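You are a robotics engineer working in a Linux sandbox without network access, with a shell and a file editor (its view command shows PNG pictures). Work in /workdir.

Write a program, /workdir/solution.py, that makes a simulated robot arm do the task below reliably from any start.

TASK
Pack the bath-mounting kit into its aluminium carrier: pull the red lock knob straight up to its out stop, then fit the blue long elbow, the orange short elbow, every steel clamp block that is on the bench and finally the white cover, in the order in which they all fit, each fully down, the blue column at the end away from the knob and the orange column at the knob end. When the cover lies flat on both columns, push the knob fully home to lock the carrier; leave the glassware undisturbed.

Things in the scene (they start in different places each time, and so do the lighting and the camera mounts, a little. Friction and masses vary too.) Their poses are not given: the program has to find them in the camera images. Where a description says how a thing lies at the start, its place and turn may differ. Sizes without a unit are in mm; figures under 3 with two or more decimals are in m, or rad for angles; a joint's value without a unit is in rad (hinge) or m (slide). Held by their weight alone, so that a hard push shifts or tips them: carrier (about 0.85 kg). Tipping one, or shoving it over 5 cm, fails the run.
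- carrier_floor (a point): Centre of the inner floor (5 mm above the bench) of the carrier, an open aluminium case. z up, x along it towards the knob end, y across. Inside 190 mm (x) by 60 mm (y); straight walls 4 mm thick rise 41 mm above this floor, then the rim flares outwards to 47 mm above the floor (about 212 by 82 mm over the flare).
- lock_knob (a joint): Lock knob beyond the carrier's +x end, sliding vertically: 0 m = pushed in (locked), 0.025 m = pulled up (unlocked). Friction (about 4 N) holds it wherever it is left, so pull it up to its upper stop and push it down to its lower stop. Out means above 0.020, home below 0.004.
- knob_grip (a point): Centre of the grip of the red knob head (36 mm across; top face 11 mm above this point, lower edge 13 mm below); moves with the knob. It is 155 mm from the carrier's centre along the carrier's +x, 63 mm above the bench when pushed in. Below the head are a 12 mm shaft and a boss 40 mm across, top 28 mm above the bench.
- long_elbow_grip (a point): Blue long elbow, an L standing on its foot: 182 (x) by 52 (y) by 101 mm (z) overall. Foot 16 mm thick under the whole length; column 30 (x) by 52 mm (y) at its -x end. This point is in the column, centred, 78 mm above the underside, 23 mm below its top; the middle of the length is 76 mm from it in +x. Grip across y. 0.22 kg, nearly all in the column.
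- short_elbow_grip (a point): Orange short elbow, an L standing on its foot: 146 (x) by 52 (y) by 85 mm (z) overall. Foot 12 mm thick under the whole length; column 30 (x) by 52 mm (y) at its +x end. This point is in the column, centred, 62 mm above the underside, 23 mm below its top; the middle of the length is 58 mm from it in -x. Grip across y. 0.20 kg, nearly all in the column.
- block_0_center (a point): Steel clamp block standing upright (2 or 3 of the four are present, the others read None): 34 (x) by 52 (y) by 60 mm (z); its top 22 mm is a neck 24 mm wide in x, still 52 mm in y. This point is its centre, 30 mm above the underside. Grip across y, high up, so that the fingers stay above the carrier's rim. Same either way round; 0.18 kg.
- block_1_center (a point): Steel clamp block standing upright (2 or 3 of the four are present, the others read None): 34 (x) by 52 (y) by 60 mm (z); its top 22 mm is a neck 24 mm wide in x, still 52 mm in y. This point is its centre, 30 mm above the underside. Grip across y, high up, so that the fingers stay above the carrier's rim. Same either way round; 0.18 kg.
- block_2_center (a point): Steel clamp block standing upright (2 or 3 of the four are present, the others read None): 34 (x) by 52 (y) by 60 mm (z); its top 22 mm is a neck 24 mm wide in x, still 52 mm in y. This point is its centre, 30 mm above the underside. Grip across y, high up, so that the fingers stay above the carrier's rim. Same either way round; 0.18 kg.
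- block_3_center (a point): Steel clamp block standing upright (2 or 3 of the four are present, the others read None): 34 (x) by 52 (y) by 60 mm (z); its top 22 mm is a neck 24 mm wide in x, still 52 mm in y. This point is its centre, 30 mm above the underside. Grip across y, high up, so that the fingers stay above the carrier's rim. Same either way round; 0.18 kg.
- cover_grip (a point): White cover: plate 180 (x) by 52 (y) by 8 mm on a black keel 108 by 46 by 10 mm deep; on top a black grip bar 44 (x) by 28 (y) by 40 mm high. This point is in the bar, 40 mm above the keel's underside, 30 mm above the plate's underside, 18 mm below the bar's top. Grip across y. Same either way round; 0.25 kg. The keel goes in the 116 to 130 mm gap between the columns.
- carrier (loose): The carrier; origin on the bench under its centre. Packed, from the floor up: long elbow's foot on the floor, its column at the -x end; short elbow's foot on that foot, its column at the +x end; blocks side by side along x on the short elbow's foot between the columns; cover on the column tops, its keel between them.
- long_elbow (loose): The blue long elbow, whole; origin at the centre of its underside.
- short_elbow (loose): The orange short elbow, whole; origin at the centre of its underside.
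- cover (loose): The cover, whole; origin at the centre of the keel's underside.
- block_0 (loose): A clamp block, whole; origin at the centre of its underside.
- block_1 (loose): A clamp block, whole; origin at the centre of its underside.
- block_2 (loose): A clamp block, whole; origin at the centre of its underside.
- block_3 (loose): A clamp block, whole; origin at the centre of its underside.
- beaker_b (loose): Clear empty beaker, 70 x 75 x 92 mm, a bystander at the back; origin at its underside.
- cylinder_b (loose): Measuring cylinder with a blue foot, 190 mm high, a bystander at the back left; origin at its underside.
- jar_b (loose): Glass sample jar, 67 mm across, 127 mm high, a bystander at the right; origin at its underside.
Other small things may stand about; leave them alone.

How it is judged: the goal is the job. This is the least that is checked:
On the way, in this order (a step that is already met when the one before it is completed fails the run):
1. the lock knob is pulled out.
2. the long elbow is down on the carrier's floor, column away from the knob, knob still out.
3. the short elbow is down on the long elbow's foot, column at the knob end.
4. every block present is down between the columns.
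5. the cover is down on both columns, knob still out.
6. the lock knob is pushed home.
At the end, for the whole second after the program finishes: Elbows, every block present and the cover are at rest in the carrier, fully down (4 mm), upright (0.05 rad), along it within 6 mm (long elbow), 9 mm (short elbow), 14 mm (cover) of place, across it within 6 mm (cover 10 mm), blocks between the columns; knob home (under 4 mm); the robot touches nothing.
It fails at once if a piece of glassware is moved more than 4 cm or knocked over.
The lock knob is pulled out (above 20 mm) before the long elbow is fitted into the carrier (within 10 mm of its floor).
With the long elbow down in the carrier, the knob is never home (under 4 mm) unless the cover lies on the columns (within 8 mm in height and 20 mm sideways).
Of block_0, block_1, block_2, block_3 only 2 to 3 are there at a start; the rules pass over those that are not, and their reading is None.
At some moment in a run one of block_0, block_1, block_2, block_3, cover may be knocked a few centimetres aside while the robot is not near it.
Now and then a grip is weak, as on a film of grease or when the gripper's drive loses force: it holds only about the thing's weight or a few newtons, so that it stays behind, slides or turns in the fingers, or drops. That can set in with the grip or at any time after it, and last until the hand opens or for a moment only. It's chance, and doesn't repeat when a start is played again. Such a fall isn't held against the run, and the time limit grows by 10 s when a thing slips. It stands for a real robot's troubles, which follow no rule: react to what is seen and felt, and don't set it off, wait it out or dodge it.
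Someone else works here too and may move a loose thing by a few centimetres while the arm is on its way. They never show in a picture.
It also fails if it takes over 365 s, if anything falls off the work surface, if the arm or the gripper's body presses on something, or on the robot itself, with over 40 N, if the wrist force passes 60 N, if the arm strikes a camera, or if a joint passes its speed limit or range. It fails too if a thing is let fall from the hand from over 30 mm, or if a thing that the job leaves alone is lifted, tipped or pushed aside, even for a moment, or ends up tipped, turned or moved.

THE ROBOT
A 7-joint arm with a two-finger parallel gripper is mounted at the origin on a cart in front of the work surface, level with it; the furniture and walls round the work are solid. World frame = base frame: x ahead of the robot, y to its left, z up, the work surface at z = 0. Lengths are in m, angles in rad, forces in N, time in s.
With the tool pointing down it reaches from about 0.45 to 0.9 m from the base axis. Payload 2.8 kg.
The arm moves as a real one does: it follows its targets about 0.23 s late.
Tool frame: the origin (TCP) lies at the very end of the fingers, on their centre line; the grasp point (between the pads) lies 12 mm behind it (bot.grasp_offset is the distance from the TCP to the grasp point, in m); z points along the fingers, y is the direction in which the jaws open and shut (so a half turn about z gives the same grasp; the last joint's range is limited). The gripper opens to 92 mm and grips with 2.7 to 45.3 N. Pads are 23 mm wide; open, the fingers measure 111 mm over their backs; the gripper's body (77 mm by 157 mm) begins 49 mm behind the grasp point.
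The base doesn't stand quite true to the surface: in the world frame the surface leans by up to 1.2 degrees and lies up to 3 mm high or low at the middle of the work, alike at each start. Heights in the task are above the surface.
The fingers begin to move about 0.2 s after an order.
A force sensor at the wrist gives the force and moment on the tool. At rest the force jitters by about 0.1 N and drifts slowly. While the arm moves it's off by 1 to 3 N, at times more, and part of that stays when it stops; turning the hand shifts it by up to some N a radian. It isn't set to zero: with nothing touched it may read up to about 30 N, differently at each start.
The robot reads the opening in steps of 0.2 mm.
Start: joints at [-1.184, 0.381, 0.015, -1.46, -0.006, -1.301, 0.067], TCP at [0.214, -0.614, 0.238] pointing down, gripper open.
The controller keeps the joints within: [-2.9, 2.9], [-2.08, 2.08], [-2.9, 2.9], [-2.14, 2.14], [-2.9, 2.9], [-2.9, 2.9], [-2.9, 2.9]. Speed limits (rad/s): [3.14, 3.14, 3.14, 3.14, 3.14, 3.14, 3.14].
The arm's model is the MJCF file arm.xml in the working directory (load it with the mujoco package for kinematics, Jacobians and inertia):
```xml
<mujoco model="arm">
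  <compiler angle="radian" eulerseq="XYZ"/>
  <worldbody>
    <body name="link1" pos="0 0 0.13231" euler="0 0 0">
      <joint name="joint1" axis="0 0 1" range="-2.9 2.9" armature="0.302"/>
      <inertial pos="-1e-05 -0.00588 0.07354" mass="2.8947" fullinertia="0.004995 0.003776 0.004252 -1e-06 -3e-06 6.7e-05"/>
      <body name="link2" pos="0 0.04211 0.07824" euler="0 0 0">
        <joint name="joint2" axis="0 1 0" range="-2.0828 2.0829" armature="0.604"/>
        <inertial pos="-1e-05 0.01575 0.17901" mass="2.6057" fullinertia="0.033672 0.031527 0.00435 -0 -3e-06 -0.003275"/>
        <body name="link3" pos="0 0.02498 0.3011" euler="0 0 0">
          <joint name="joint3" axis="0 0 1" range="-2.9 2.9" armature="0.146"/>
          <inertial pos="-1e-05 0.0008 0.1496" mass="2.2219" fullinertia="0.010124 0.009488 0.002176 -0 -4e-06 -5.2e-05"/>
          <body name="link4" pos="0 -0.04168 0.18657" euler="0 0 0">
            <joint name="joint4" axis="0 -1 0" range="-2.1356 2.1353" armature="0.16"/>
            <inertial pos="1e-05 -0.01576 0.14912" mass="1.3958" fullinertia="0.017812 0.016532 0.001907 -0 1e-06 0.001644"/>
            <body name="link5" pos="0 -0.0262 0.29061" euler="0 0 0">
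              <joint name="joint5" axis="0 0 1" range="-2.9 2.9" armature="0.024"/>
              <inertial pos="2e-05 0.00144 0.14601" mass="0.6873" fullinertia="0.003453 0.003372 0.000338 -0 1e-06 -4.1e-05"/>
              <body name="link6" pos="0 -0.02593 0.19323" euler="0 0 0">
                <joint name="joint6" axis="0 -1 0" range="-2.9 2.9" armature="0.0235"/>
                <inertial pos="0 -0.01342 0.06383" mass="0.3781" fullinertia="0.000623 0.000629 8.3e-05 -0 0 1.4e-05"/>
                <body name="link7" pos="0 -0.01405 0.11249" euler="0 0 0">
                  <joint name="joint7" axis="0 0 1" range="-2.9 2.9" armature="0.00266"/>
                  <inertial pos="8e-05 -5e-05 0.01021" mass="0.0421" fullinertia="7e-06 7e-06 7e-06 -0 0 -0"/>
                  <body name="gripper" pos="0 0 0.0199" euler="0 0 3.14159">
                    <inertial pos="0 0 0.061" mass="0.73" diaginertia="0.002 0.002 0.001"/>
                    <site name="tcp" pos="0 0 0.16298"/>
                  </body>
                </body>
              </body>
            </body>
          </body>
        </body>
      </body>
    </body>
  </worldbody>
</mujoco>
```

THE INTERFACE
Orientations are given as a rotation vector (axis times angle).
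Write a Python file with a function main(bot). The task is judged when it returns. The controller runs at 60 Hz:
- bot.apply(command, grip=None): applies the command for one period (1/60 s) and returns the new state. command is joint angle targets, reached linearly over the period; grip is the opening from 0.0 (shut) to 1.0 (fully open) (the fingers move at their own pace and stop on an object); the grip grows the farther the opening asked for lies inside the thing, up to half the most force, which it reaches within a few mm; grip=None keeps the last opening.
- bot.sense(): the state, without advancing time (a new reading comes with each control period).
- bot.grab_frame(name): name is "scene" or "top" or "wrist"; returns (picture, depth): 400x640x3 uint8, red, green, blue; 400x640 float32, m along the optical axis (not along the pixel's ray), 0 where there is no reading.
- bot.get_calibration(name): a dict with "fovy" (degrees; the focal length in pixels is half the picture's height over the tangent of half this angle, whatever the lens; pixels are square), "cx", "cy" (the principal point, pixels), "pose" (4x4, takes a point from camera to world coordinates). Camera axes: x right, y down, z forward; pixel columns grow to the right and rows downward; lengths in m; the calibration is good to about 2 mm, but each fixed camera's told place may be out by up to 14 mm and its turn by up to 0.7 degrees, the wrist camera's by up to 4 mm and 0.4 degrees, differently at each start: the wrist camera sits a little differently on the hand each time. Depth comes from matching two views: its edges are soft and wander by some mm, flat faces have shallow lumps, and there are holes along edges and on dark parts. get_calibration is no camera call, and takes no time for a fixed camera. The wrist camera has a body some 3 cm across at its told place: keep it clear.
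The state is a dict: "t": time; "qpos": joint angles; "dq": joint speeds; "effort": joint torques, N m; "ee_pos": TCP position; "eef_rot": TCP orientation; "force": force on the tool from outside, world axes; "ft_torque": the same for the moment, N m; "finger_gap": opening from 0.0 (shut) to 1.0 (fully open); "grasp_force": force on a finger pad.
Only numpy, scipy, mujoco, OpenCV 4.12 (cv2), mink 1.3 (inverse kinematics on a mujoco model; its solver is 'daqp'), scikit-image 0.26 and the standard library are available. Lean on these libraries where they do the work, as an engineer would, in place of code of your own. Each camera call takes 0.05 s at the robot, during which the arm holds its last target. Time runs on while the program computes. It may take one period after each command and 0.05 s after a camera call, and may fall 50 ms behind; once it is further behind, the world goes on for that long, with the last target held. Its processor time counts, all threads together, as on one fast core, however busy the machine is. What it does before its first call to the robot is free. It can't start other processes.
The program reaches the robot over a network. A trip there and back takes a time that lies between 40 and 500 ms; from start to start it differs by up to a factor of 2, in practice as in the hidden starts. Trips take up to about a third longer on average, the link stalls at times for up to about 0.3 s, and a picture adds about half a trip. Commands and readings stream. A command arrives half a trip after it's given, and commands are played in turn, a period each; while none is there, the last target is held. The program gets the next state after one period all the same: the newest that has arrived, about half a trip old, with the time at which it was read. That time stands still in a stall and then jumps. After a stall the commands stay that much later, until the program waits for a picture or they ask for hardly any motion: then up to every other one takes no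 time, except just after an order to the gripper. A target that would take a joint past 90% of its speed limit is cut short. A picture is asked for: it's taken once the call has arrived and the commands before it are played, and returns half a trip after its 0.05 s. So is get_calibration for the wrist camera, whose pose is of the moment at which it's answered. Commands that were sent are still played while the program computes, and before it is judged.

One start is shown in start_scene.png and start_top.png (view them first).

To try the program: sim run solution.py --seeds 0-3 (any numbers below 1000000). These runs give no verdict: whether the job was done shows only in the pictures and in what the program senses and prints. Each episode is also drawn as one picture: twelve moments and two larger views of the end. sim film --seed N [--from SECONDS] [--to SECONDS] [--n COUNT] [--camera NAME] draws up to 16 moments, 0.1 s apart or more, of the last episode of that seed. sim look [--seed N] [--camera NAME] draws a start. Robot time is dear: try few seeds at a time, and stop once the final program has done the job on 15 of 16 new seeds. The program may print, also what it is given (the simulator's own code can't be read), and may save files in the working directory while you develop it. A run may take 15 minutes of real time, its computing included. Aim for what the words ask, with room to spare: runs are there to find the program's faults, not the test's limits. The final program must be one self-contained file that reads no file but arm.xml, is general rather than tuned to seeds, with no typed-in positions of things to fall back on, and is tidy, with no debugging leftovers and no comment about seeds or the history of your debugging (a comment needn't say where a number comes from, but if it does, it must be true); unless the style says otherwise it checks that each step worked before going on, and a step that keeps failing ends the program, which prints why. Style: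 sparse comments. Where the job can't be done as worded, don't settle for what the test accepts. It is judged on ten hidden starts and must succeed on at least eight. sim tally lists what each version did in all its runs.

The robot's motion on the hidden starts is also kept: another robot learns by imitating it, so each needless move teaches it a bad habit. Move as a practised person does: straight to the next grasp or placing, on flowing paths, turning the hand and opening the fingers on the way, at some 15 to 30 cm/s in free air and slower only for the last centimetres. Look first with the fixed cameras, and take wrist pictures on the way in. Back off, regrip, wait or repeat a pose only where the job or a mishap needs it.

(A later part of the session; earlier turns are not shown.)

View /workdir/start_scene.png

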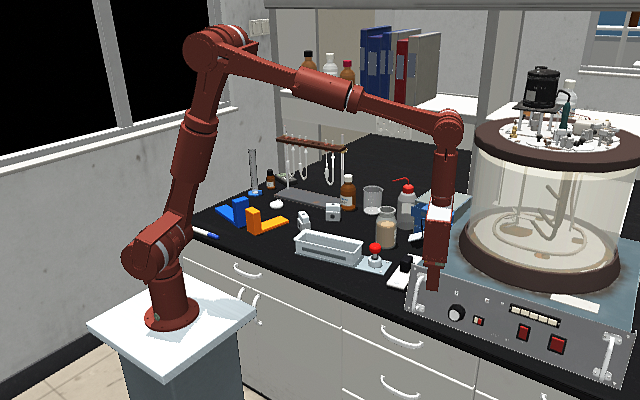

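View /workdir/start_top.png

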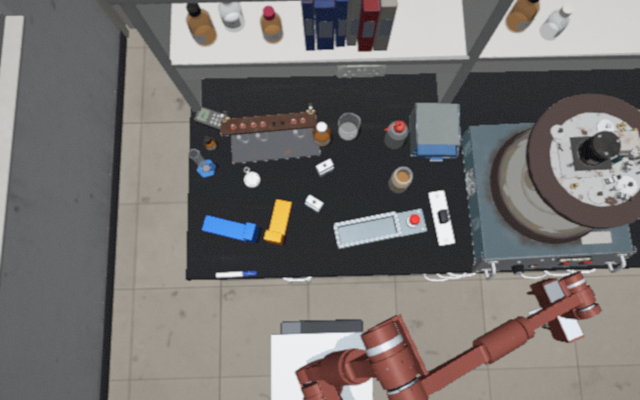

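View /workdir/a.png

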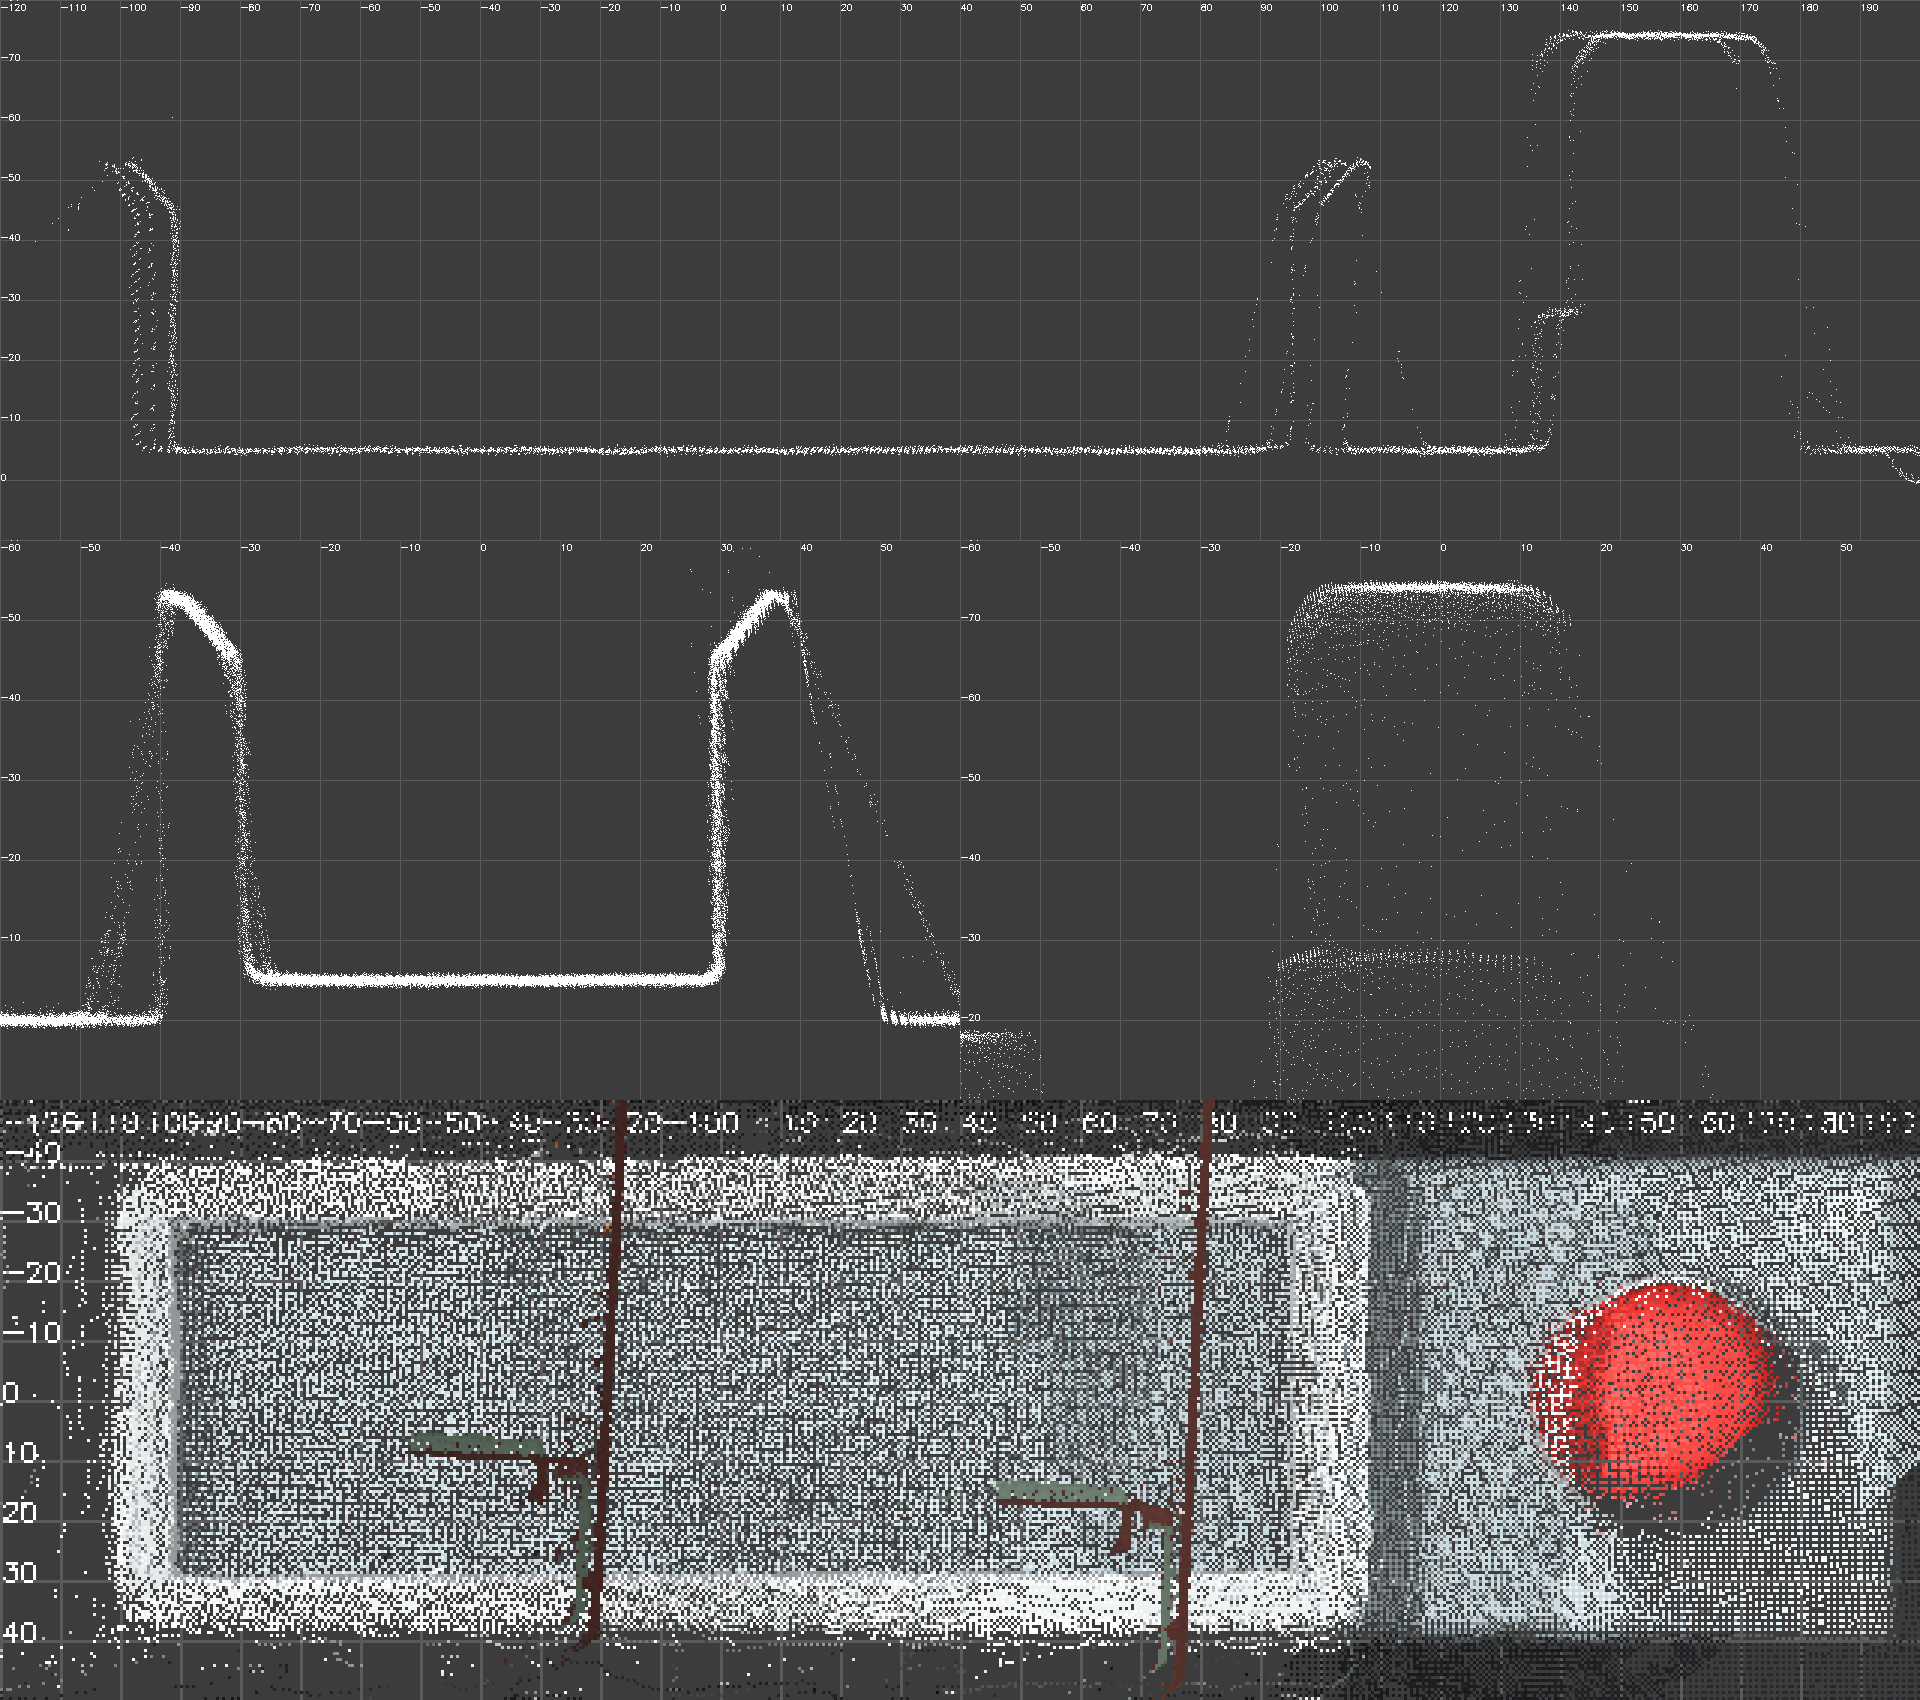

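```bash
cd /workdir; cat > off2.py <<'E'
import pickle,time,numpy as np,cv2,solution as S
for i in range(12):
    o=pickle.load(open(f'd/s{i}.pkl','rb'));c=o['top'][0]
    v=S.View(o['top'][1][0],c,c['pose']);pl,b=v.bench_plane((0.025, 0.012, 0.008, 0.008));v.place(S.inv(S.plane_frame(*pl))@v.camera)
    print(i,pl.round(3),len(b))
    for sh in(S.LONG,S.SHORT,S.BLOCK,S.COVER):
        poses=v.standing(sh,S.in_work_area,.009);r=[]
        while len(poses) and len(r)<6:
            T=v.settle(sh,poses[0],.007)
            p=S.apply(S.inv(T),v.points.reshape(-1,3))-np.array(sh.grip)*[1,1,0];k=(abs(p[:,0])<.008)&(abs(p[:,1])<.015)&(p[:,2]>.03)
            r.append('%.2f%s(%.2f,%.2f h%.0f)'%(v.score(sh,T[None],.008)[0],'*' if sh is S.BLOCK and S.Job.alone(v,T) else '',*T[:2,3],1e3*np.median(p[k,2])))
            poses=poses[S.norm(poses[:,:2,3]-poses[0,:2,3],axis=1)>.035]
        print('  ',sh.name,*r[:6 if sh is S.BLOCK else 2])
E
python off2.py 2>/dev/null
```

```text
0 [ 0.008 -0.002  0.007] 3139
   long elbow 0.51(0.55,0.29 h100) 0.09(0.82,-0.38 h131)
   short elbow 0.63(0.51,0.16 h84) -0.08(0.72,-0.38 h98)
   block 0.53*(0.60,0.04 h57) 0.42*(0.70,-0.11 h56) 0.15(0.77,-0.34 h133) -0.16*(0.55,-0.29 h73) -0.31*(0.40,-0.24 h55) 0.08(0.64,-0.34 h100)
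   cover 0.56(0.41,-0.23 h53) 0.16(0.79,-0.02 h99)
1 [ 0.006  0.006 -0.013] 3230
   long elbow 0.59(0.46,0.21 h100) 0.17(0.80,-0.35 h121)
   short elbow 0.62(0.57,-0.23 h83) -0.09(0.63,-0.47 h78)
   block 0.30*(0.64,0.06 h57) 0.17*(0.68,-0.13 h54) 0.10(0.78,-0.46 h106) 0.37(0.79,0.27 h232) 0.04(0.79,0.22 h241) -0.07(0.74,-0.48 h118)
   cover 0.62(0.50,0.38 h56) 0.47(0.77,0.19 h242)
2 [0.013 0.002 0.005] 2986
   long elbow 0.76(0.50,0.38 h105) 0.07(0.82,-0.42 h131)
   short elbow 0.71(0.53,-0.40 h81) -0.05(0.61,-0.36 h77)
   block 0.43*(0.66,-0.19 h59) 0.32*(0.68,-0.04 h59) 0.44*(0.61,0.08 h61) -0.14*(0.50,0.11 h55) 0.25*(0.64,-0.32 h89)
   cover 0.51(0.50,0.10 h52) -0.02(0.77,-0.33 h136)
3 [ 0.006 -0.011 -0.001] 3011
   long elbow 0.87(0.42,-0.26 h104) 0.15(0.80,-0.46 h96)
   short elbow 0.61(0.49,0.34 h85) -0.09(0.69,-0.44 h85)
   block 0.55*(0.71,-0.12 h59) 0.09*(0.47,0.16 h53) 0.21*(0.68,0.09 h55) -0.11(0.79,-0.33 h107) 0.12*(0.79,-0.02 h108) -0.08(0.65,-0.45 h100)
   cover 0.61(0.47,0.16 h53) 0.36(0.78,0.20 h244)
4 [ 0.004 -0.    -0.008] 3279
   long elbow 0.67(0.54,0.10 h100) 0.11(0.79,-0.42 h101)
   short elbow 0.79(0.53,-0.35 h82) 0.14(0.55,-0.30 h75)
   block 0.42*(0.67,0.13 h61) 0.47*(0.59,-0.06 h63) 0.05*(0.42,0.24 h57) 0.08(0.75,-0.48 h92) -0.12(0.76,-0.33 h121)
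   cover 0.60(0.41,0.23 h55) 0.54(0.76,0.19 h228)
5 [ 0.007 -0.003 -0.01 ] 3018
   long elbow 0.74(0.54,0.33 h97) 0.10(0.81,-0.39 h129)
   short elbow 0.45(0.55,0.15 h88) 0.00(0.70,-0.40 h76)
   block 0.48*(0.57,-0.17 h59) 0.28*(0.58,0.05 h58) 0.06*(0.40,-0.33 h57) 0.02(0.67,-0.41 h95) 0.32(0.79,0.24 h231) -0.14(0.73,-0.47 h127)
   cover 0.62(0.78,0.17 h240) 0.57(0.40,-0.33 h57)
6 [ 0.012 -0.01   0.001] 2996
   long elbow 0.61(0.47,0.32 h101) 0.15(0.80,-0.45 h94)
   short elbow 0.61(0.56,-0.27 h85) 0.00(0.73,-0.44 h94)
   block 0.34*(0.64,-0.05 h58) 0.31*(0.66,-0.14 h54) 0.08*(0.55,0.09 h57) 0.34*(0.66,0.09 h54) 0.01(0.69,-0.43 h87) 0.03(0.75,-0.48 h129)
   cover 0.48(0.54,0.09 h56) 0.33(0.79,0.00 h113)
7 [ 0.02  -0.002 -0.009] 3124
   long elbow 0.76(0.45,-0.38 h104) 0.07(0.82,-0.39 h109)
   short elbow 0.66(0.58,0.31 h83) -0.01(0.68,0.35 h83)
   block 0.66*(0.65,0.04 h55) 0.44*(0.71,-0.15 h59) 0.26*(0.46,0.22 h58) 0.08(0.77,-0.49 h86)
   cover 0.61(0.46,0.22 h56) 0.10(0.79,0.00 h95)
8 [ 0.01  -0.003  0.004] 3079
   long elbow 0.66(0.44,0.22 h103) 0.07(0.80,-0.44 h131)
   short elbow 0.65(0.55,-0.31 h83) 0.04(0.62,-0.36 h80)
   block 0.49*(0.55,-0.00 h60) 0.30*(0.69,-0.10 h54) 0.04*(0.58,0.12 h54) 0.18*(0.55,-0.22 h53) -0.01(0.68,-0.42 h93) -0.09(0.79,-0.34 h127)
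   cover 0.53(0.57,0.11 h51) 0.40(0.79,0.23 h230)
9 [ 0.01  -0.004  0.002] 2998
   long elbow 0.73(0.51,0.19 h98) 0.14(0.81,-0.41 h106)
   short elbow 0.78(0.56,0.32 h86) -0.13(0.70,-0.40 h77)
   block 0.47*(0.53,-0.32 h60) 0.27*(0.63,0.01 h59) 0.17*(0.44,-0.41 h57) 0.26*(0.57,-0.11 h57) -0.05*(0.75,-0.13 h46) -0.10(0.67,-0.39 h103)
   cover 0.62(0.43,-0.40 h57) -0.06(0.79,-0.32 h106)
10 [ 0.009  0.008 -0.009] 3025
   long elbow 0.69(0.55,0.33 h99) 0.14(0.79,-0.41 h94)
   short elbow 0.69(0.49,-0.35 h82) -0.01(0.58,-0.36 h79)
   block 0.40*(0.45,0.31 h58) 0.37*(0.64,0.08 h55) 0.17*(0.67,-0.07 h54) -0.00(0.75,-0.47 h89) 0.38(0.79,0.26 h231) -0.08(0.78,-0.31 h104)
   cover 0.61(0.45,0.31 h57) 0.57(0.78,0.20 h241)
11 [ 0.004 -0.004 -0.007] 3201
   long elbow 0.61(0.47,-0.23 h96) 0.12(0.78,-0.40 h97)
   short elbow 0.78(0.52,0.18 h82) 0.06(0.83,0.00 h128)
   block 0.46*(0.62,0.01 h58) 0.41*(0.53,-0.30 h60) 0.30(0.78,0.25 h57) 0.02(0.79,-0.33 h116)
   cover 0.49(0.78,0.17 h239) 0.45(0.77,0.06 h235)
```

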